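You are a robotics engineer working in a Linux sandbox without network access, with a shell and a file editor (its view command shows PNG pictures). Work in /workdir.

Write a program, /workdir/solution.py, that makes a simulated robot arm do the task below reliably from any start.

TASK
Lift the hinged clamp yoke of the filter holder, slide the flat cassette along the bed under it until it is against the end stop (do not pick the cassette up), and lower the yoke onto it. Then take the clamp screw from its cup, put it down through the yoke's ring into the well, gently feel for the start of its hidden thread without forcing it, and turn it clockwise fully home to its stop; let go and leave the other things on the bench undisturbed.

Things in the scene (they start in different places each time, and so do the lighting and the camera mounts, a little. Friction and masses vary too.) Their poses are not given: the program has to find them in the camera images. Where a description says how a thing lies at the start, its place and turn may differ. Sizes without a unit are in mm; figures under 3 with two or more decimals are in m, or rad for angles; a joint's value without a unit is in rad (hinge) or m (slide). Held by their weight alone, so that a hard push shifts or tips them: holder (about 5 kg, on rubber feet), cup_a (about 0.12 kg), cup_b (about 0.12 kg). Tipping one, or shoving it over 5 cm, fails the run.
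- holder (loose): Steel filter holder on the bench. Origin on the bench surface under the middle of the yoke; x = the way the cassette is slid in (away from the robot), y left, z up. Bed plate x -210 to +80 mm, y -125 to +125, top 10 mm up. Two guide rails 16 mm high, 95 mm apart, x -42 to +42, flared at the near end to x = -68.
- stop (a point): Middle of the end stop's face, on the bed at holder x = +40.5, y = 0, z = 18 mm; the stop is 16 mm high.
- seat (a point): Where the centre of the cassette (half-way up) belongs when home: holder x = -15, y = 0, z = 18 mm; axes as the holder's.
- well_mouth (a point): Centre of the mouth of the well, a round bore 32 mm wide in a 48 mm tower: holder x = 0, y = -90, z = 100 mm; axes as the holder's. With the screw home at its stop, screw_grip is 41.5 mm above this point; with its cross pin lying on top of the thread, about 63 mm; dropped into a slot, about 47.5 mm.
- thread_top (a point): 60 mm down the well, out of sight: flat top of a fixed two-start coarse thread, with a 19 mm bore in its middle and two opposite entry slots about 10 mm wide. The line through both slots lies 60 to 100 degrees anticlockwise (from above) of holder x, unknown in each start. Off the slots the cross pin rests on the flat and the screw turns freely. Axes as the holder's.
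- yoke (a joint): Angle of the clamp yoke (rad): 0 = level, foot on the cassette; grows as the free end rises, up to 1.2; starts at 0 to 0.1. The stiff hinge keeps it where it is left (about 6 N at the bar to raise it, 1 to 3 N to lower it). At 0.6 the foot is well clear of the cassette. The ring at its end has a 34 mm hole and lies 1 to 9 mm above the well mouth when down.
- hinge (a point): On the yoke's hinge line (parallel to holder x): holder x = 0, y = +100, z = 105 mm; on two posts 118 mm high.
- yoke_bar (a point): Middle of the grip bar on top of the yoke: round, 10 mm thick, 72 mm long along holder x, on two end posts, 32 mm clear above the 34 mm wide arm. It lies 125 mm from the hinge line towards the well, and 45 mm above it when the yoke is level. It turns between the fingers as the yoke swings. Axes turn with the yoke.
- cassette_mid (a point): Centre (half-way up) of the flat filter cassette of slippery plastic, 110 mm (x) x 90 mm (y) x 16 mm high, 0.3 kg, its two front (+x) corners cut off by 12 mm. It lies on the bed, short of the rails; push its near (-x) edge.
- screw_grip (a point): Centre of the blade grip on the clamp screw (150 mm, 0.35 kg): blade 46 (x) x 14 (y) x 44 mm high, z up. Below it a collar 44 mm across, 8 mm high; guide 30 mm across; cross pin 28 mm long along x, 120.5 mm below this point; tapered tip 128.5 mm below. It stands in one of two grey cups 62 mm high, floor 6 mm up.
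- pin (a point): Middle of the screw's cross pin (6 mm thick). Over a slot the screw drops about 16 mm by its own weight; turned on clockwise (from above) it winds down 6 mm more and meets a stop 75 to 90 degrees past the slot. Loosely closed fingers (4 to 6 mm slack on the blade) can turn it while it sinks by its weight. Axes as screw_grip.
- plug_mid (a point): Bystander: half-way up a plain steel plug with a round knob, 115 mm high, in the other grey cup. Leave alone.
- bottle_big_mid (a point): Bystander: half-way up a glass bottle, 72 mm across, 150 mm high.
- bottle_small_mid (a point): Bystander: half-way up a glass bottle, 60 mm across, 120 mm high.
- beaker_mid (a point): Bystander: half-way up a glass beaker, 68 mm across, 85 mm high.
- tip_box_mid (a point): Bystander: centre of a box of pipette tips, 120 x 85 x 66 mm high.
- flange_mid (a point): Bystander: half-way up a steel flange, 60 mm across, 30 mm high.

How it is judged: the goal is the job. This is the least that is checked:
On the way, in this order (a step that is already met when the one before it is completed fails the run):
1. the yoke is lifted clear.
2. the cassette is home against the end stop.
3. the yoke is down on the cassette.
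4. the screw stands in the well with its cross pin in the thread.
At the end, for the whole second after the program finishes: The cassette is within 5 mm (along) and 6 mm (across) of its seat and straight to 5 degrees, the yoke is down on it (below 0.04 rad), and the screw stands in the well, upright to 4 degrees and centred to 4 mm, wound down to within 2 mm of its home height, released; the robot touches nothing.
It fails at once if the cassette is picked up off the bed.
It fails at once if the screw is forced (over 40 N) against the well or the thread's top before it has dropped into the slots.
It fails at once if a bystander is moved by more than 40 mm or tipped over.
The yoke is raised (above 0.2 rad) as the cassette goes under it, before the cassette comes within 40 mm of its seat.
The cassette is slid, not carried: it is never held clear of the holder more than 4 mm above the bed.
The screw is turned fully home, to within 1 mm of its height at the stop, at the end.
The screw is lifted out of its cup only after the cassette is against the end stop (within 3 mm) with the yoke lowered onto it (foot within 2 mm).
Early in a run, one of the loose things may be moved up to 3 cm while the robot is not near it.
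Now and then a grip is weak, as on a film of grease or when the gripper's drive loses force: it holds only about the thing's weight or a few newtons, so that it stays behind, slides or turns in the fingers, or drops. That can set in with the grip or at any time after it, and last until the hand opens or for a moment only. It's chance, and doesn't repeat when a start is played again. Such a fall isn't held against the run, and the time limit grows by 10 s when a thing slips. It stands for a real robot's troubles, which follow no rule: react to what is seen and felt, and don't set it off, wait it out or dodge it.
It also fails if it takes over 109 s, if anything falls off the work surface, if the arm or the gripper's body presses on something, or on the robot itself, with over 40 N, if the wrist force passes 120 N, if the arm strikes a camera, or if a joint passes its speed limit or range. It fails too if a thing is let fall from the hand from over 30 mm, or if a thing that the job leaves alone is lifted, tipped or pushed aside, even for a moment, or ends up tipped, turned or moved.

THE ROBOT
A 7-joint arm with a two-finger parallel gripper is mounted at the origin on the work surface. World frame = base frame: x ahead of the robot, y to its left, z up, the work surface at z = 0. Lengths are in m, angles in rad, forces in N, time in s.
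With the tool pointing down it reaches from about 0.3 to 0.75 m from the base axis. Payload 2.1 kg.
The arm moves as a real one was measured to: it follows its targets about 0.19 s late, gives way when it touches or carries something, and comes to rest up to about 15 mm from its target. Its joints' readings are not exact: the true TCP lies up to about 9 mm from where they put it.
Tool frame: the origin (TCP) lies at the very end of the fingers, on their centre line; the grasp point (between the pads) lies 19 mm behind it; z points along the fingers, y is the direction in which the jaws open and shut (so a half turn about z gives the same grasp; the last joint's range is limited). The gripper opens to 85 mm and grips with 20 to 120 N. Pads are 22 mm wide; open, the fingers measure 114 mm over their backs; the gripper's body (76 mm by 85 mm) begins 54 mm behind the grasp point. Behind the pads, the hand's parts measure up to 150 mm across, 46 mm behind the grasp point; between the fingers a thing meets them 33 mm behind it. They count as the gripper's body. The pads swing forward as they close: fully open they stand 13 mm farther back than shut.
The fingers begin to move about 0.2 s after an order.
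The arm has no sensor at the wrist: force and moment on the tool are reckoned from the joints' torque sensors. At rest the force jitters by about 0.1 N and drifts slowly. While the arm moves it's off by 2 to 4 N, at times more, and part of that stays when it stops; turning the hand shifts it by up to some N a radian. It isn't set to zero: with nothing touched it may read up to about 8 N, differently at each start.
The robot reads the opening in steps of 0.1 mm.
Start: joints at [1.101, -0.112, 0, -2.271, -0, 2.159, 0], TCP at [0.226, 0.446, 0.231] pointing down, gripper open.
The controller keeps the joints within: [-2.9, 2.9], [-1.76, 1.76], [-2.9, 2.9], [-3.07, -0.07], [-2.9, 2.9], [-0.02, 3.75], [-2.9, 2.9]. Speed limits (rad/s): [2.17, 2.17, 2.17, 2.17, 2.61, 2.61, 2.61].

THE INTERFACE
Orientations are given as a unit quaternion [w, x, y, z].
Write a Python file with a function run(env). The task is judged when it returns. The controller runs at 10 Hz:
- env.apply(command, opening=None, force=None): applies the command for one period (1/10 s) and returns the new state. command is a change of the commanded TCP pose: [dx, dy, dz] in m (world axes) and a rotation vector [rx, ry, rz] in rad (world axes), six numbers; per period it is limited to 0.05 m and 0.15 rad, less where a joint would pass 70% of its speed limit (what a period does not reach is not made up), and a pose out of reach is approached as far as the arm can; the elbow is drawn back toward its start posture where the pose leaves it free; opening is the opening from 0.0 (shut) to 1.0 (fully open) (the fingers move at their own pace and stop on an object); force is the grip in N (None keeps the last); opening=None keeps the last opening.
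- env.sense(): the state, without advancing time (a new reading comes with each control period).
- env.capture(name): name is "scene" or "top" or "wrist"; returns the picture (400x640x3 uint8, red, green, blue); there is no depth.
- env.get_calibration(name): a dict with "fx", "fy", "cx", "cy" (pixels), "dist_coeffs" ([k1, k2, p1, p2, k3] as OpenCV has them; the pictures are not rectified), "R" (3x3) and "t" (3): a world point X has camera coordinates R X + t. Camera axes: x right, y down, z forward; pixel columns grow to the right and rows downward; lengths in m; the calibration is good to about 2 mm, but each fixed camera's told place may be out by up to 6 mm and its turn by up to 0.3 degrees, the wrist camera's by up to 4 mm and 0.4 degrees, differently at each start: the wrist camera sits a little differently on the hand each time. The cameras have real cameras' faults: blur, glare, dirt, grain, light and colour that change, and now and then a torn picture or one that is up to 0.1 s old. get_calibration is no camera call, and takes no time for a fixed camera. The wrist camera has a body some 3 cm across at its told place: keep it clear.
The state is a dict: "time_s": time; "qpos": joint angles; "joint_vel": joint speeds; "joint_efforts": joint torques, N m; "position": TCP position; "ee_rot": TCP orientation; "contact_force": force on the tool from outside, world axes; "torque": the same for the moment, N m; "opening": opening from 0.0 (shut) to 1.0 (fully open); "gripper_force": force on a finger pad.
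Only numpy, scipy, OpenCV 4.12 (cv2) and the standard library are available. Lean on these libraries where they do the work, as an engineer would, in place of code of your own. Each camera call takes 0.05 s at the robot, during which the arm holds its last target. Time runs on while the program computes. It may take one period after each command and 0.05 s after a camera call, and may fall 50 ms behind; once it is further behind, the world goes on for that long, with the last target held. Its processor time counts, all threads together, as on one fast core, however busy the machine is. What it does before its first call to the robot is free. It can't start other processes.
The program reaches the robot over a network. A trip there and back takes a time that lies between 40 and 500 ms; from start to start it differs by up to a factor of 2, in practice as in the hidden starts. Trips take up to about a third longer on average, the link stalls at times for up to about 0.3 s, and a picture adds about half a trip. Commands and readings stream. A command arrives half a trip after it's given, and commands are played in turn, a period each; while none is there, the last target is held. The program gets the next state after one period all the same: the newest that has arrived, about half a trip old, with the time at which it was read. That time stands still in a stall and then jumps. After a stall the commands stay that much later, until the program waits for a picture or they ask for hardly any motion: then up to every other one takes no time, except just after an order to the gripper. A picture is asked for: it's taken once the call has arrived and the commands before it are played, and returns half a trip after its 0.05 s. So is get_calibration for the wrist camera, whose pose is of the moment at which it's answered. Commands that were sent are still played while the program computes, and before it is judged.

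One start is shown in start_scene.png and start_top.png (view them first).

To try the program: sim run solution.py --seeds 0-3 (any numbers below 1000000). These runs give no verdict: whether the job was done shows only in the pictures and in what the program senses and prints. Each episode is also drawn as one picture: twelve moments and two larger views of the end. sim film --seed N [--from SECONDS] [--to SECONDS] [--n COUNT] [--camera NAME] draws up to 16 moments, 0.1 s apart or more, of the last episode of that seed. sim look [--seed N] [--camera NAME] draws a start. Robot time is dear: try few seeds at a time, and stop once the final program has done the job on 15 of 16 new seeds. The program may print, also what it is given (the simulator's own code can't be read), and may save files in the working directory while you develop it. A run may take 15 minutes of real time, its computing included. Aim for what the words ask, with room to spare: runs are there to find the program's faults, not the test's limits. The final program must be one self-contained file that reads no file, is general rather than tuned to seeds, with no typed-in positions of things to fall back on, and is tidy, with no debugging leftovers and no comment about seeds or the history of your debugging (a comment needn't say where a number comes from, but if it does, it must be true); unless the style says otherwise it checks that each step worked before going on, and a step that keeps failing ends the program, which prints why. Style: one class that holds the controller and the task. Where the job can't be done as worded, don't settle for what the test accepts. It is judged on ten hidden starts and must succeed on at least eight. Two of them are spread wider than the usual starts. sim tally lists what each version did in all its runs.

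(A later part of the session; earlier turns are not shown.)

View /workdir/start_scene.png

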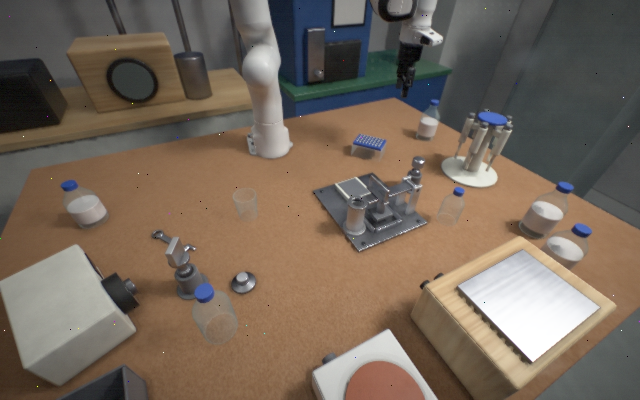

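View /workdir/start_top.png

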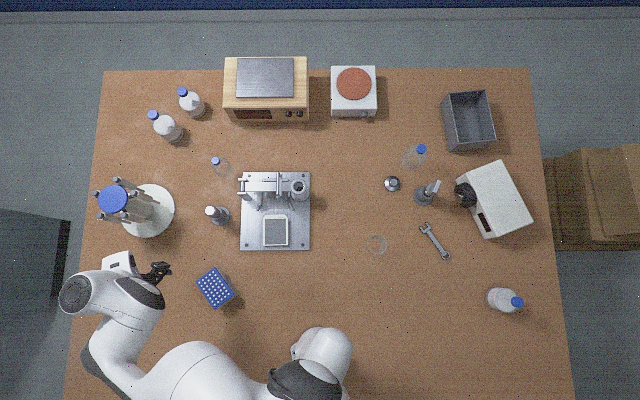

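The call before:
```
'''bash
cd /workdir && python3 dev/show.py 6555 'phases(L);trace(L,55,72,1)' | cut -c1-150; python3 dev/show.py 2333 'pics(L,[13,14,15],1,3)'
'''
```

```text
calibrate_wrist_camera@0.2 raise_yoke@1.9 slide_cassette@14.6 lower_yoke@26.9 bring_screw@34.5 wind_screw@55.2
55.10 [  0.2 -90.7 145.7] 108 e [-0.1 -0.6  0.8] [-0.2  0.1  0. ] F [-1.  -1.5 -5. ] Mz 0.14 gap 12.9 gf 97 hold<insert_screw<bring_scre
55.22 [  0.2 -90.7 145.7] 108 e [-0.1 -0.6  0.8] [-0.2  0.1  0. ] F [-1.  -1.5 -5.1] Mz 0.13 gap 12.9 gf 97 order_gap<set_gap<turn_to_st
55.32 [  0.2 -90.7 145.7] 108 e [-0.1 -0.6  0.8] [-0.2  0.1  0. ] F [-0.8 -1.4 -5.1] Mz 0.12 gap 12.9 gf 97 set_gap<turn_to_stop<wind_sc
55.39 [  0.2 -90.7 145.7] 108 e [-0.1 -0.6  0.8] [-0.2  0.1  0. ] F [-0.9 -1.2 -4.9] Mz 0.11 gap 12.9 gf 97 set_gap<turn_to_stop<wind_sc
55.52 [  0.2 -90.7 145.7] 108 e [-0.2 -0.6  0.5] [-0.2  0.1  0. ] F [-0.1 -0.9 -3.8] Mz 0.09 gap 12.9 gf 97 set_gap<turn_to_stop<wind_sc
55.62 [  0.2 -90.7 145.7] 108 e [-0.2 -0.6  0.4] [-0.2  0.1  0. ] F [-0.5 -0.6 -0.1] Mz 0.05 gap 19.0 gf 0 set_gap<turn_to_stop<wind_sc
55.71 [  0.1 -90.3 146.8] 108 e [-0.2 -0.7  0.4] [-0.2  0.1  0. ] F [-0.5 -0.5 -0.4] Mz 0.04 gap 19.0 gf 0 move<turn_to_stop<wind_screw
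55.81 [ -0. -90. 148.] 108 e [-0.2 -0.8  0.4] [-0.3  0.1  0. ] F [-0.6 -0.7 -0.4] Mz 0.08 gap 19.0 gf 0 move<turn_to_stop<wind_screw
55.90 [ -0. -90. 148.] 108 e [-0.2 -0.8  0.4] [-0.3  0.1  0. ] F [-0.6 -1.2 -0.7] Mz 0.09 gap 19.0 gf 0 move<turn_to_stop<wind_screw
56.01 [ -0. -90. 148.] 108 e [-0.1 -0.2  0.5] [-0.1  0.1 -0.1] F [-0.9 -1.6 -1.4] Mz 0.12 gap 19.0 gf 0 settle<turn_to_stop<wind_scr
56.12 [ -0. -90. 148.] 108 e [0.6 0.6 0.2] [ 0.1 -0.1 -0.2] F [-0.6 -0.9 -0.4] Mz 0.07 gap 19.0 gf 0 settle<turn_to_stop<wind_scr
56.22 [ -0. -90. 148.] 108 e [ 0.8  0.8 -0.6] [ 0.2 -0.2 -0. ] F [-1.6 -2.3 -0.4] Mz 0.19 gap 19.0 gf 0 settle<turn_to_stop<wind_scr
56.32 [ -0. -90. 148.] 108 e [ 0.7  1.1 -0.6] [ 0.3 -0.1  0. ] F [-1.1 -2.4 -0.3] Mz 0.18 gap 19.0 gf 0 settle<turn_to_stop<wind_scr
56.39 [ -0. -90. 148.] 108 e [ 0.8  0.9 -0.6] [ 0.2 -0.2  0. ] F [-0.8 -2.   0.3] Mz 0.15 gap 19.0 gf 0 settle<turn_to_stop<wind_scr
56.51 [ -0. -90. 148.] 108 e [ 0.9  0.4 -0.5] [ 0.1 -0.2  0. ] F [-1.4 -1.6 -0.7] Mz 0.14 gap 19.0 gf 0 settle<turn_to_stop<wind_scr
56.62 [ -0. -90. 148.] 108 e [ 1.   0.3 -0.1] [ 0.1 -0.2  0. ] F [-1.7 -0.9 -0.6] Mz 0.10 gap 19.0 gf 0 settle<turn_to_stop<wind_scr
56.71 [ -0. -90. 148.] 108 e [1.1 0.3 0.2] [ 0.  -0.2  0. ] F [-1.6 -0.9 -0.4] Mz 0.10 gap 19.0 gf 0 settle<turn_to_stop<wind_scr
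56.82 [ -0. -90. 148.] 108 e [1.1 0.3 0.2] [ 0.  -0.2  0. ] F [-1.7 -1.1 -0.6] Mz 0.12 gap 19.0 gf 0 settle<turn_to_stop<wind_scr
56.89 [ -0. -90. 148.] 108 e [1.1 0.3 0.2] [ 0.  -0.2  0. ] F [-1.9 -1.  -0.4] Mz 0.12 gap 19.0 gf 0 settle<turn_to_stop<wind_scr
56.95 [ -0. -90. 148.] 106 e [1.1 0.4 0.2] [ 0.  -0.2  0. ] F [-1.6 -0.9 -0.2] Mz 0.12 gap 19.0 gf 0 turn_to_stop<wind_screw
57.11 [ -0. -90. 148.] 103 e [1.  0.5 0.1] [ 0.1 -0.1  0. ] F [-1.4 -1.  -0.3] Mz 0.10 gap 19.0 gf 0 turn_to_stop<wind_screw
57.21 [ -0. -90. 148.] 100 e [0.9 0.5 0.2] [ 0.1 -0.1  0. ] F [-1.2 -0.9 -0.1] Mz 0.07 gap 19.0 gf 0 turn_to_stop<wind_screw
57.31 [ -0. -90. 148.] 98 e [0.9 0.3 0.1] [ 0.1 -0.1 -0.2] F [-1.6  0.2  0.1] Mz 0.06 gap 19.0 gf 0 turn_to_stop<wind_screw
57.42 [ -0. -90. 148.] 96 e [ 0.6 -0.1 -0. ] [ 0.1 -0.   0.6] F [ 0.1 -1.8 -1.7] Mz 0.10 gap 19.0 gf 0 turn_to_stop<wind_screw
57.51 [ -0. -90. 148.] 93 e [ 0.4 -0.6 -0.1] [0.1 0.  1.1] F [-0.9 -2.3 -0.4] Mz 0.17 gap 19.0 gf 0 turn_to_stop<wind_screw
57.61 [ -0. -90. 148.] 91 e [ 0.3 -0.8 -0.1] [0.1 0.  1.3] F [ 0.3 -0.9 -0.3] Mz 0.04 gap 19.0 gf 0 turn_to_stop<wind_screw
57.72 [ -0. -90. 148.] 88 e [ 0.1 -1.  -0.1] [-0.   0.1  1.2] F [0.8 0.3 0.2] Mz -0.06 gap 19.0 gf 0 turn_to_stop<wind_screw
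57.81 [ -0. -90. 148.] 86 e [ 0.1 -1.4  0.1] [-0.1  0.1  1.4] F [-0.1 -0.2  0.7] Mz 0.01 gap 19.0 gf 0 turn_to_stop<wind_screw
57.92 [ -0. -90. 148.] 83 e [ 0.3 -1.8  0.4] [-0.3  0.1  1.3] F [ 0.4 -3.3 -0.3] Mz 0.15 gap 19.0 gf 0 turn_to_stop<wind_screw
58.01 [ -0. -90. 148.] 81 e [ 0.2 -1.2  0.4] [-0.2  0.1  1.5] F [-0.4 -2.1 -1.2] Mz 0.14 gap 19.0 gf 1 turn_to_stop<wind_screw
58.10 [ -0. -90. 148.] 78 e [ 0.2 -1.1  0.4] [-0.2  0.1  1.7] F [ 0.3 -1.9 -1. ] Mz 0.09 gap 19.0 gf 1 turn_to_stop<wind_screw
58.21 [ -0. -90. 148.] 76 e [ 0.2 -1.1  0.4] [-0.2  0.1  1.5] F [-0.3  0.2 -0.5] Mz 0.04 gap 19.0 gf 1 turn_to_stop<wind_screw
58.31 [ -0. -90. 148.] 73 e [ 0.2 -1.1  0.4] [-0.1  0.1  1.5] F [ 0.8 -1.  -0.8] Mz 0.06 gap 19.0 gf 1 turn_to_stop<wind_screw
58.40 [ -0. -90. 148.] 71 e [ 0.2 -1.   0.5] [-0.1  0.1  1.7] F [ 0.8 -2.6 -1.9] Mz 0.08 gap 19.0 gf 1 turn_to_stop<wind_screw
58.51 [ -0. -90. 148.] 68 e [ 0.1 -1.   0.5] [-0.1  0.1  1.5] F [ 1.5 -2.3 -1.3] Mz 0.02 gap 19.0 gf 1 turn_to_stop<wind_screw
58.62 [ -0. -90. 148.] 66 e [ 0.1 -1.   0.5] [-0.1  0.1  1.3] F [ 2.3 -3.  -1.2] Mz 0.02 gap 19.0 gf 1 turn_to_stop<wind_screw
58.71 [ -0. -90. 148.] 63 e [ 0.  -1.   0.5] [-0.2  0.1  1.5] F [ 1.  -2.7 -2.7] Mz 0.08 gap 19.0 gf 1 turn_to_stop<wind_screw
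58.82 [ -0. -90. 148.] 61 e [ 0.1 -1.   0.5] [-0.2  0.1  1.3] F [ 0.7 -0.8 -2.6] Mz 0.04 gap 19.0 gf 1 turn_to_stop<wind_screw
58.92 [ -0. -90. 148.] 58 e [ 0.1 -0.9  0.5] [-0.2  0.1  1.3] F [ 0.1 -1.4 -1.8] Mz 0.08 gap 19.0 gf 1 turn_to_stop<wind_screw
59.00 [ -0. -90. 148.] 56 e [ 0.  -0.8  0.5] [-0.2  0.1  1.7] F [ 1.9 -1.4 -0.2] Mz -0.03 gap 19.0 gf 1 turn_to_stop<wind_screw
59.11 [ -0. -90. 148.] 53 e [ 0.  -0.7  0.5] [-0.2  0.1  1.5] F [ 1.3 -2.3  1. ] Mz 0.01 gap 19.0 gf 1 turn_to_stop<wind_screw
59.22 [ -0. -90. 148.] 51 e [ 0.  -0.8  0.5] [-0.2  0.1  1.3] F [ 1.4 -4.5 -0.1] Mz 0.02 gap 19.0 gf 1 turn_to_stop<wind_screw
59.32 [ -0. -90. 148.] 48 e [ 0.  -0.8  0.4] [-0.2  0.1  1.3] F [ 0.9 -2.7 -0.5] Mz 0.02 gap 19.0 gf 1 turn_to_stop<wind_screw
59.39 [ -0. -90. 148.] 46 e [ 0.  -0.9  0.4] [-0.2  0.1  1.9] F [ 1.6 -2.9 -0.8] Mz -0.03 gap 19.0 gf 1 turn_to_stop<wind_screw
59.50 [ -0. -90. 148.] 43 e [ 0.  -0.9  0.4] [-0.2  0.1  1.7] F [ 1.5 -2.2 -0.4] Mz -0.05 gap 19.0 gf 1 turn_to_stop<wind_screw
59.62 [ -0. -90. 148.] 41 e [-0.  -0.9  0.2] [-0.2  0.1  1.3] F [ 1.4 -2.7  0.8] Mz -0.03 gap 19.0 gf 1 turn_to_stop<wind_screw
59.72 [ -0. -90. 148.] 38 e [-0.1 -0.9  0.1] [-0.2  0.1  1.3] F [ 2.2 -5.  -1.4] Mz -0.09 gap 19.0 gf 1 turn_to_stop<wind_screw
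59.80 [ -0. -90. 148.] 36 e [-0.1 -0.7  0. ] [-0.2  0.2  1.7] F [ 1.3 -3.9 -1. ] Mz -0.06 gap 19.0 gf 1 turn_to_stop<wind_screw
59.90 [ -0. -90. 148.] 33 e [-0.1 -0.6  0. ] [-0.2  0.2  1.7] F [ 1.  -3.9 -0.9] Mz -0.04 gap 19.0 gf 1 turn_to_stop<wind_screw
60.01 [ -0. -90. 148.] 31 e [-0.2 -0.5  0. ] [-0.2  0.2  1.5] F [ 1.5 -3.4 -1.6] Mz -0.10 gap 19.0 gf 1 turn_to_stop<wind_screw
60.12 [ -0. -90. 148.] 28 e [-0.2 -0.4  0. ] [-0.2  0.2  1.3] F [ 1.7 -4.4 -0.7] Mz -0.13 gap 19.0 gf 1 turn_to_stop<wind_screw
60.22 [ -0. -90. 148.] 26 e [-0.2 -0.4  0.1] [-0.2  0.2  1.3] F [ 1.6 -3.4 -0.2] Mz -0.14 gap 19.0 gf 0 turn_to_stop<wind_screw
60.32 [ -0. -90. 148.] 23 e [-0.1 -0.4  0.2] [-0.2  0.1  1.2] F [ 2.5 -3.3  1.1] Mz -0.21 gap 19.0 gf 0 turn_to_stop<wind_screw
60.42 [ -0. -90. 148.] 21 e [-0.  -0.2  0.3] [-0.2  0.1  1.2] F [ 0.9 -2.1 -0.8] Mz -0.10 gap 19.0 gf 0 turn_to_stop<wind_screw
60.52 [ -0. -90. 148.] 18 e [-0.   0.1  0.4] [-0.1  0.1  1.2] F [ 0.7 -4.7 -1.1] Mz -0.13 gap 19.0 gf 0 turn_to_stop<wind_screw
60.52 [ -0. -90. 148.] 16 e [-0.   0.1  0.4] [-0.1  0.1  3.7] F [ 0.7 -4.7 -1.1] Mz -0.13 gap 19.0 gf 0 turn_to_stop<wind_screw
60.72 [ -0. -90. 148.] 13 e [0.  0.6 0.5] [-0.1  0.1  1.2] F [ 0.4 -4.6 -0.5] Mz -0.16 gap 19.0 gf 0 turn_to_stop<wind_screw
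60.78 [ -0. -90. 148.] 11 e [0.  0.6 0.6] [-0.1  0.1  2.1] F [ 1.6 -4.5 -1.3] Mz -0.24 gap 19.0 gf 0 turn_to_stop<wind_screw
60.91 [ -0. -90. 148.] 8 e [0.1 0.5 0.7] [-0.1  0.1  1.6] F [ 2.4 -2.5  0.4] Mz -0.21 gap 19.0 gf 0 turn_to_stop<wind_screw
61.01 [ -0. -90. 148.] 6 e [0.1 0.4 0.6] [-0.1  0.1  1.8] F [ 1.  -5.7 -0.3] Mz -0.25 gap 19.0 gf 0 turn_to_stop<wind_screw
61.12 [ -0. -90. 148.] 3 e [0.2 0.2 0.7] [-0.1  0.1  1.6] F [ 0.9 -5.  -0.5] Mz -0.22 gap 19.0 gf 0 turn_to_stop<wind_screw
61.21 [ -0. -90. 148.] 1 e [0.1 0.1 0.7] [-0.2  0.1  1.9] F [ 0.  -4.1 -2. ] Mz -0.16 gap 19.0 gf 0 turn_to_stop<wind_screw
61.31 [ -0. -90. 148.] -2 e [0.1 0.1 0.7] [-0.2  0.1  1.9] F [ 2.7 -4.8 -0.5] Mz -0.34 gap 19.0 gf 0 turn_to_stop<wind_screw
61.40 [ -0. -90. 148.] -4 e [0.2 0.1 0.8] [-0.1  0.1  2.1] F [ 1.7 -3.7  1. ] Mz -0.25 gap 19.0 gf 0 turn_to_stop<wind_screw
61.50 [ -0. -90. 148.] -7 e [0.2 0.1 0.8] [-0.1  0.1  2.1] F [ 0.1 -4.7  0.2] Mz -0.24 gap 19.0 gf 0 turn_to_stop<wind_screw
61.61 [ -0. -90. 148.] -9 e [0.2 0.1 0.8] [-0.1  0.1  1.9] F [ 1.7 -3.9 -1.7] Mz -0.26 gap 19.0 gf 0 turn_to_stop<wind_screw
61.72 [ -0. -90. 148.] -12 e [0.2 0.  0.8] [-0.2  0.1  1.7] F [ 1.5 -4.4 -1.9] Mz -0.25 gap 19.0 gf 1 turn_to_stop<wind_screw
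61.80 [ -0. -90. 148.] -14 e [ 0.2 -0.1  0.8] [-0.2  0.1  2.1] F [ 1.8 -5.  -2.4] Mz -0.31 gap 19.0 gf 1 turn_to_stop<wind_screw
61.90 [ -0. -90. 148.] -17 e [ 0.2 -0.   0.8] [-0.2  0.1  2.2] F [ 1.4 -5.6  0.5] Mz -0.30 gap 19.0 gf 2 turn_to_stop<wind_screw
62.02 [ -0. -90. 148.] -19 e [ 0.2 -0.   0.7] [-0.2  0.1  1.8] F [ 0.6 -4.8 -0.6] Mz -0.17 gap 19.0 gf 4 turn_to_stop<wind_screw
62.11 [ -0. -90. 148.] -22 e [0.2 0.  0.8] [-0.2  0.1  2.2] F [ 1.  -5.1  0.3] Mz -0.12 gap 19.0 gf 6 turn_to_stop<wind_screw
62.19 [ -0. -90. 148.] -24 e [0.2 0.1 0.7] [-0.2  0.1  2.8] F [ 1.4 -5.1  0.4] Mz 0.01 gap 19.0 gf 9 turn_to_stop<wind_screw
62.32 [ -0. -90. 148.] -27 e [0.1 0.2 0.8] [-0.2  0.1  2.5] F [ 0.4 -5.6 -1.9] Mz 0.24 gap 19.0 gf 16 turn_to_stop<wind_screw
62.42 [ -0. -90. 148.] -29 e [0.1 0.4 0.8] [-0.2  0.1  3. ] F [ 1.  -6.  -1.7] Mz 0.40 gap 19.1 gf 22 turn_to_stop<wind_screw
62.51 [ -0. -90. 148.] -32 e [0.1 0.5 0.8] [-0.2  0.1  3.6] F [ 1.1 -6.2 -0.9] Mz 0.62 gap 19.1 gf 28 turn_to_stop<wind_screw
62.61 [ -0. -90. 148.] -21 e [0.1 0.6 0.8] [-0.3  0.1  4.2] F [ 1.1 -5.  -0.7] Mz 0.95 gap 19.1 gf 35 turn_to_stop<wind_screw
62.72 [ -0. -90. 148.] -21 e [0.1 0.8 0.8] [-0.3  0.1  4.6] F [ 1.4 -6.   0.1] Mz 1.19 gap 19.1 gf 43 hold<turn_to_stop<wind_screw
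62.77 [ -0. -90. 148.] -21 e [0.1 0.9 0.9] [-0.3  0.1  6. ] F [ 0.3 -6.7 -0.2] Mz 1.33 gap 19.1 gf 47 hold<turn_to_stop<wind_screw
62.88 [ -0. -90. 148.] -21 e [0.  1.  0.8] [-0.3  0.1  6.9] F [ 0.1 -8.2  1.2] Mz 1.39 gap 19.1 gf 53 hold<turn_to_stop<wind_screw
63.01 [ -0. -90. 148.] -21 e [-0.2  1.2  1. ] [-0.3  0.1 -2.3] F [-0.5 -6.4  3.1] Mz 0.57 gap 19.2 gf 43 hold<turn_to_stop<wind_screw
63.09 [ -0. -90. 148.] -21 e [-0.3  1.5  0.9] [-0.3  0.1 -0.6] F [-0.8 -4.4  1.5] Mz 0.54 gap 19.2 gf 38 hold<turn_to_stop<wind_screw
63.22 [ -0. -90. 148.] -21 e [-0.4  1.9  0.8] [-0.2  0.1  0.6] F [-1.  -6.8  3.7] Mz 0.40 gap 19.2 gf 37 hold<turn_to_stop<wind_screw
63.27 [ -0. -90. 148.] -21 e [-0.4  1.8  0.8] [-0.2  0.1  0.8] F [-0.8 -7.2  3.5] Mz 0.36 gap 19.2 gf 37 hold<turn_to_stop<wind_screw
63.42 [ -0. -90. 148.] -21 e [-0.4  1.8  0.8] [-0.1  0.1  1. ] F [-0.1 -7.5  4.2] Mz 0.34 gap 19.2 gf 37 hold<turn_to_stop<wind_screw
63.50 [ -0. -90. 148.] -21 e [-0.4  1.9  0.8] [0.  0.2 1. ] F [-0.1 -7.4  4.2] Mz 0.35 gap 19.2 gf 37 order_gap<set_gap<wind_screw
63.61 [ -0. -90. 148.] -21 e [-0.4  1.8  0.8] [0.1 0.2 1. ] F [-0.4 -7.1  4.1] Mz 0.37 gap 19.2 gf 37 set_gap<wind_screw
63.71 [ -0. -90. 148.] -21 e [-0.4  1.9  0.8] [0.1 0.2 1.1] F [-0.3 -6.9  4. ] Mz 0.37 gap 19.2 gf 37 set_gap<wind_screw
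63.82 [ -0. -90. 148.] -21 e [-0.4  1.9  0.8] [0.1 0.2 1.1] F [-0.1 -6.8  4.1] Mz 0.35 gap 19.2 gf 37 set_gap<wind_screw
63.92 [ -0. -90. 148.] -21 e [-0.5  1.9  0.6] [0.1 0.2 1.1] F [ 0.8 -6.2  1.1] Mz -0.39 gap 23.9 gf 0 set_gap<wind_screw
63.99 [ -0. -90. 148.] -21 e [-0.5  1.9  0.6] [0.2 0.2 1. ] F [ 0.8 -6.   0.7] Mz -0.40 gap 34.9 gf 0 set_gap<wind_screw
64.10 [ -0. -90. 148.] -21 e [-0.6  2.   0.5] [0.2 0.2 0.9] F [ 0.9 -5.6  0.4] Mz -0.36 gap 38.0 gf 0 set_gap<wind_screw
64.22 [ -0. -90. 153.] -21 e [-0.6  2.2  0.4] [0.3 0.2 0.8] F [ 1.7 -5.4  0.8] Mz -0.37 gap 38.0 gf 0 move<wind_screw
64.32 [ -0.  -90.  163.7] -21 e [-0.6  2.4  0.4] [0.3 0.2 0.8] F [ 1.4 -5.7  0.2] Mz -0.38 gap 38.0 gf 0 move<wind_screw
64.41 [  0.  -90.  174.1] -21 e [-0.7  2.5  0.4] [0.4 0.3 0.8] F [ 1.6 -5.9  0.4] Mz -0.40 gap 38.0 gf 0 move<wind_screw
64.52 [ -0. -90. 178.] -21 e [-0.7  2.6  0.4] [0.4 0.3 0.7] F [ 1.3 -5.8  0.5] Mz -0.39 gap 38.0 gf 0 move<wind_screw
64.62 [ -0.9 -89.9 182.7] -18 e [-0.1  1.7 -3.1] [0.1 0.1 0.5] F [-0.4 -5.6 -0.7] Mz -0.34 gap 38.0 gf 0 move<look_into_well<wind_scr
64.72 [ -2.9 -89.8 192.4] -11 e [ 0.4  1.6 -7.9] [-0.   0.2  0.4] F [ 0.2 -5.  -1.9] Mz -0.33 gap 38.0 gf 0 move<look_into_well<wind_scr
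64.82 [ -4.6 -89.7 201. ] -5 e [ 0.8  1.9 -8.6] [-0.   0.1  0.4] F [-0.7 -6.4 -1.5] Mz -0.38 gap 38.0 gf 0 move<look_into_well<wind_scr
64.92 [ -5.  -89.7 203. ] -3 e [ 1.1  2.2 -3.2] [-0.  -0.1  0.6] F [ 1.3 -4.8 -0.5] Mz -0.34 gap 38.0 gf 0 move<look_into_well<wind_scr
65.01 [ -5.  -89.7 203. ] -3 e [ 0.8  2.7 -1.7] [ 0.1 -0.1 -0.6] F [ 1.8 -5.5  0.6] Mz -0.41 gap 38.0 gf 0 come_to_rest<wrist_view<look
65.12 [ -5.  -89.7 203. ] -3 e [ 0.8  3.4 -4.5] [ 0.2 -0.1 -2.4] F [ 2.3 -5.5 -0.5] Mz -0.40 gap 38.0 gf 0 come_to_rest<wrist_view<look
65.20 [ -5.  -89.7 203. ] -3 e [ 0.9  3.9 -6.9] [ 0.4 -0.1 -4.2] F [ 1.5 -4.4 -0.1] Mz -0.27 gap 38.0 gf 0 come_to_rest<wrist_view<look
65.31 [ -5.  -89.7 203. ] -3 e [ 0.7  4.  -2.2] [ 0.6 -0.3 -2.4] F [ 1.5 -5.4 -0.7] Mz -0.34 gap 38.0 gf 0 come_to_rest<wrist_view<look
65.42 [ -5.  -89.7 203. ] -3 e [1.1 4.4 0.3] [ 0.7 -0.5 -1.3] F [-0.2 -6.7 -1.2] Mz -0.36 gap 38.0 gf 0 come_to_rest<wrist_view<look
65.51 [ -5.  -89.7 203. ] -3 e [1.1 4.6 0.2] [ 0.7 -0.5 -1. ] F [-0.1 -5.7 -0.9] Mz -0.31 gap 38.0 gf 0 come_to_rest<wrist_view<look
65.62 [ -5.  -89.7 203. ] -3 e [1.1 4.9 0.3] [ 0.8 -0.5 -0.9] F [-0.2 -6.4 -1.3] Mz -0.35 gap 38.0 gf 0 come_to_rest<wrist_view<look
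65.67 [ -5.  -89.7 203. ] -3 e [1.1 4.9 0.3] [ 0.8 -0.5 -0.8] F [-0.3 -6.6 -0.6] Mz -0.34 gap 38.0 gf 0 come_to_rest<wrist_view<look
66.56 [ -3.2 -89.7 202.7] 1 e [1.2 4.4 0.3] [ 0.7 -0.5 -0.8] F [-0.5 -6.1 -1.3] Mz -0.31 gap 38.0 gf 0 move<reach_round_blade<wind_
66.65 [ -0.1 -90.  203. ] 7 e [1.1 4.5 0.3] [ 0.7 -0.5 -0.8] F [-0.5 -6.1 -1.3] Mz -0.30 gap 38.0 gf 0 move<reach_round_blade<wind_
66.77 [  0. -90. 203.] 7 e [1.2 4.1 0.3] [ 0.6 -0.5 -0. ] F [ 0.4 -4.6 -1.1] Mz -0.28 gap 38.0 gf 0 move<reach_round_blade<wind_
66.87 [  0.  -90.  201.3] 7 e [1.1 2.9 0.5] [ 0.3 -0.4  3.4] F [ 0.1 -5.2  0.5] Mz -0.30 gap 38.0 gf 0 move<reach_round_blade<wind_
66.94 [  0.  -90.  196.7] 7 e [-0.3  2.9  0.6] [ 0.2 -0.3  1.9] F [ 0.5 -2.7 -1.2] Mz -0.14 gap 38.0 gf 0 move<reach_round_blade<wind_
67.04 [  0.  -90.  189.8] 7 e [-1.7  2.6  0.6] [ 0.3 -0.3 -1.6] F [-0.6 -4.6  0.2] Mz -0.15 gap 38.0 gf 0 move<reach_round_blade<wind_
67.16 [  0.  -90.  181.2] 7 e [-1.9  2.1 -0.7] [ 0.4 -0.1 -0.7] F [-0.2 -5.2 -0.1] Mz -0.22 gap 38.0 gf 0 move<reach_round_blade<wind_
67.27 [  0.  -90.  171.7] 7 e [-1.9  1.7 -1.7] [ 0.4 -0.  -0.5] F [ 0.8 -5.   1.7] Mz -0.26 gap 38.0 gf 0 move<reach_round_blade<wind_
67.37 [  0.  -90.  161.7] 7 e [-1.4  1.8 -2. ] [ 0.4 -0.  -0.5] F [ 0.6 -4.4  1.9] Mz -0.21 gap 38.0 gf 0 move<reach_round_blade<wind_
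67.46 [  0. -90. 152.] 7 e [-1.1  1.8 -2. ] [ 0.3 -0.  -0.5] F [-0.  -5.9  0.8] Mz -0.26 gap 38.0 gf 0 move<reach_round_blade<wind_
67.57 [  0.  -90.  143.1] 7 e [-1.   1.8 -3.8] [ 0.3  0.  -0.5] F [-0.  -4.6  0.7] Mz -0.20 gap 38.0 gf 0 move<reach_round_blade<wind_
67.65 [  0.  -90.  135.8] 7 e [-1.   1.8 -2.9] [ 0.3  0.1 -0.5] F [ 0.5 -4.   2.4] Mz -0.19 gap 38.0 gf 0 move<reach_round_blade<wind_
67.74 [  0.  -90.  130.7] 7 e [-1.1  1.8 -2.6] [ 0.3  0.1 -0.5] F [ 1.  -5.7  0.6] Mz -0.30 gap 38.0 gf 0 move<reach_round_blade<wind_
67.87 [  0.  -90.  128.4] 7 e [-1.2  1.8 -5. ] [ 0.3  0.1 -0.5] F [ 1.2 -3.1 -0.1] Mz -0.20 gap 38.0 gf 0 move<reach_round_blade<wind_
67.96 [  0.  -90.  128.3] 7 e [-1.3  1.8 -3.7] [ 0.3  0.2 -0.5] F [ 0.7 -5.2  1.1] Mz -0.28 gap 38.0 gf 0 move<reach_round_blade<wind_
68.06 [  0.  -90.  128.3] 7 e [-1.4  1.8 -2.7] [ 0.3  0.2 -0.5] F [ 0.4 -5.2  1.2] Mz -0.27 gap 38.0 gf 0 order_gap<set_gap<turn_to_st
68.17 [  0.  -90.  128.3] 7 e [-1.8  1.7 -1.6] [ 0.3  0.3 -0.5] F [ 2.  -4.8 -0.8] Mz -0.31 gap 38.0 gf 0 set_gap<turn_to_stop<wind_sc
68.26 [  0.  -90.  128.3] 7 e [-1.9  1.6  0.1] [ 0.3  0.4 -0.5] F [ 2.2 -4.9  0.2] Mz -0.31 gap 38.0 gf 0 set_gap<turn_to_stop<wind_sc
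68.35 [  0.  -90.  128.3] 7 e [-1.9  1.6  0.2] [ 0.3  0.4 -0.5] F [ 1.8 -5.3  0.2] Mz -0.31 gap 35.6 gf 0 set_gap<turn_to_stop<wind_sc
68.46 [  0.  -90.  128.3] 7 e [-2.   1.6  0.2] [ 0.3  0.4 -0.5] F [ 1.7 -5.6 -0. ] Mz -0.34 gap 20.1 gf 0 set_gap<turn_to_stop<wind_sc
68.55 [  0.  -90.  128.3] 7 e [-1.9  1.6  0.2] [ 0.3  0.4 -0.5] F [ 1.8 -4.8  0.2] Mz -0.30 gap 19.0 gf 0 set_gap<turn_to_stop<wind_sc
68.67 [  0.  -90.  128.3] 7 e [-1.9  1.6  0.2] [ 0.3  0.4 -0.5] F [ 1.9 -5.1  0.6] Mz -0.33 gap 19.0 gf 0 move<turn_to_stop<wind_screw
68.77 [  0.  -90.  128.3] 7 e [-1.9  1.6  0.2] [ 0.3  0.4 -0.5] F [ 1.9 -5.1  0.8] Mz -0.32 gap 19.0 gf 0 move<turn_to_stop<wind_screw
68.86 [  0.  -90.  128.3] 7 e [-1.9  1.6  0.2] [ 0.3  0.4 -0.5] F [ 1.6 -5.1  0.5] Mz -0.31 gap 19.0 gf 0 move<turn_to_stop<wind_screw
68.95 [  0.  -90.  128.3] 7 e [-1.5  1.3  0.4] [ 0.2  0.3 -0.3] F [ 1.7 -4.8 -0.5] Mz -0.30 gap 19.0 gf 0 settle<turn_to_stop<wind_scr
69.04 [  0.  -90.  128.3] 7 e [-0.9  1.   0.5] [ 0.1  0.2 -0.2] F [ 2.  -4.7 -0.8] Mz -0.31 gap 19.0 gf 0 settle<turn_to_stop<wind_scr
69.16 [  0.  -90.  128.3] 7 e [-0.7  0.9  0.6] [ 0.   0.1 -0.1] F [ 2.5 -5.4 -0.5] Mz -0.35 gap 19.0 gf 0 settle<turn_to_stop<wind_scr
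69.26 [  0.  -90.  128.3] 7 e [-0.6  0.9  0.6] [ 0.   0.1 -0. ] F [ 2.4 -5.5 -0. ] Mz -0.37 gap 19.0 gf 0 settle<turn_to_stop<wind_scr
69.35 [  0.  -90.  128.3] 7 e [-0.6  0.8  0.6] [ 0.   0.1 -0. ] F [ 2.3 -5.6  0. ] Mz -0.35 gap 19.0 gf 0 settle<turn_to_stop<wind_scr
69.46 [  0.  -90.  128.3] 7 e [-0.6  0.9  0.6] [ 0.   0.1 -0. ] F [ 2.2 -5.4  0.1] Mz -0.35 gap 19.0 gf 0 settle<turn_to_stop<wind_scr
69.56 [  0.  -90.  128.3] 7 e [-0.6  0.9  0.6] [ 0.   0.1 -0. ] F [ 2.4 -5.6 -0. ] Mz -0.37 gap 19.0 gf 0 settle<turn_to_stop<wind_scr
69.63 [  0.  -90.  128.3] 7 e [-0.5  0.9  0.6] [ 0.   0.1 -0. ] F [ 2.5 -5.7 -0.2] Mz -0.37 gap 19.0 gf 0 settle<turn_to_stop<wind_scr
69.72 [  0.  -90.  128.3] 7 e [-0.5  0.9  0.6] [ 0.   0.1 -0. ] F [ 2.5 -5.9 -0. ] Mz -0.39 gap 19.0 gf 0 settle<turn_to_stop<wind_scr
69.86 [  0.  -90.  128.3] 7 e [-0.4  0.9  0.7] [ 0.   0.1 -0. ] F [ 2.5 -5.5 -0.3] Mz -0.37 gap 19.0 gf 0 settle<turn_to_stop<wind_scr
69.97 [  0.  -90.  128.3] 5 e [-0.4  1.   0.7] [ 0.   0.1 -0. ] F [ 2.5 -5.7 -0.3] Mz -0.37 gap 19.0 gf 0 turn_to_stop<wind_screw
70.07 [  0.  -90.  128.3] 2 e [-0.3  0.9  0.7] [ 0.   0.1 -0. ] F [ 2.2 -5.5 -0.4] Mz -0.33 gap 19.0 gf 0 turn_to_stop<wind_screw
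70.16 [  0.  -90.  128.3] -0 e [-0.3  0.6  0.7] [ 0.   0.1 -0.1] F [ 1.8 -5.2 -0.3] Mz -0.30 gap 19.0 gf 0 turn_to_stop<wind_screw
70.27 [  0.  -90.  128.3] -3 e [-0.2  0.1  0.7] [ 0.   0.1 -1.6] F [ 0.9 -4.7  0.1] Mz -0.27 gap 19.0 gf 0 turn_to_stop<wind_screw
70.37 [  0.  -90.  128.3] -5 e [-0.1 -0.6  0.6] [-0.   0.1 -1.2] F [ 0.8 -4.5  0.6] Mz -0.26 gap 19.0 gf 0 turn_to_stop<wind_screw
70.47 [  0.  -90.  128.3] -8 e [ 0.1 -1.7  0.6] [-0.1  0.  -1. ] F [-0.7 -3.2 -0.1] Mz -0.14 gap 19.0 gf 0 turn_to_stop<wind_screw
70.56 [  0.  -90.  128.3] -10 e [ 0.3 -2.6  0.7] [-0.1  0.  -0.7] F [ 2.6 -3.6  0.2] Mz -0.29 gap 19.0 gf 0 turn_to_stop<wind_screw
70.65 [  0.  -90.  128.3] -13 e [ 0.3 -2.6  0.7] [-0.1  0.  -0.5] F [ 1.4 -3.2 -0.8] Mz -0.24 gap 19.0 gf 0 turn_to_stop<wind_screw
70.77 [  0.  -90.  128.3] -15 e [ 0.1 -2.   0.6] [-0.1  0.  -0.8] F [-0.8 -3.5 -0.3] Mz -0.11 gap 19.0 gf 2 turn_to_stop<wind_screw
70.86 [  0.  -90.  128.3] -18 e [-0.1 -1.4  0.6] [-0.1  0.1 -0.5] F [-0.3 -3.1  1.6] Mz -0.04 gap 19.0 gf 5 turn_to_stop<wind_screw
70.97 [  0.  -90.  128.3] -20 e [-0.3 -0.7  0.6] [-0.1  0.1 -0.4] F [-0.2 -4.   1.6] Mz 0.05 gap 19.0 gf 9 turn_to_stop<wind_screw
71.07 [  0.  -90.  128.3] -23 e [-0.3 -0.6  0.6] [-0.2  0.1 -0.1] F [ 0.6 -3.7  2.3] Mz 0.24 gap 19.0 gf 14 turn_to_stop<wind_screw
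71.15 [  0.  -90.  128.3] -16 e [-0.4 -0.5  0.6] [-0.2  0.1  0.7] F [ 0.2 -4.8  1.3] Mz 0.37 gap 19.1 gf 21 turn_to_stop<wind_screw
71.26 [  0.  -90.  128.3] -16 e [-0.5 -0.3  0.7] [-0.2  0.1  1. ] F [-0.7 -4.1  2. ] Mz 0.73 gap 19.1 gf 29 hold<turn_to_stop<wind_screw
71.37 [  0.  -90.  128.3] -16 e [-0.5 -0.   0.7] [-0.3  0.1  2.6] F [-0.6 -5.5  1.1] Mz 0.59 gap 19.1 gf 28 hold<turn_to_stop<wind_screw
71.46 [  0.  -90.  128.3] -16 e [-0.5  0.   0.7] [-0.3  0.1  6.6] F [-1.1 -5.1 -0. ] Mz 0.31 gap 19.1 gf 18 hold<turn_to_stop<wind_screw
71.57 [  0.  -90.  128.3] -16 e [-0.6  0.   0.7] [-0.3  0.1  0.4] F [-1.4 -5.2  0.9] Mz 0.30 gap 19.1 gf 17 hold<turn_to_stop<wind_screw
71.63 [  0.  -90.  128.3] -16 e [-0.6  0.   0.6] [-0.3  0.1  0.6] F [-1.2 -5.4  0.9] Mz 0.27 gap 19.1 gf 17 hold<turn_to_stop<wind_screw
71.75 [  0.  -90.  128.3] -16 e [-0.6  0.1  0.7] [-0.3  0.1  0.7] F [-0.8 -5.7  1.2] Mz 0.24 gap 19.1 gf 17 hold<turn_to_stop<wind_screw
71.87 [  0.  -90.  128.3] -16 e [-0.6  0.   0.7] [-0.3  0.1  0.7] F [-0.9 -5.8  1. ] Mz 0.25 gap 19.1 gf 17 hold<turn_to_stop<wind_screw
71.97 [  0.  -90.  128.3] -16 e [-0.6  0.1  0.7] [-0.3  0.1  0.7] F [-0.7 -5.6  1.1] Mz 0.25 gap 19.1 gf 17 hold<turn_to_stop<wind_screw
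```

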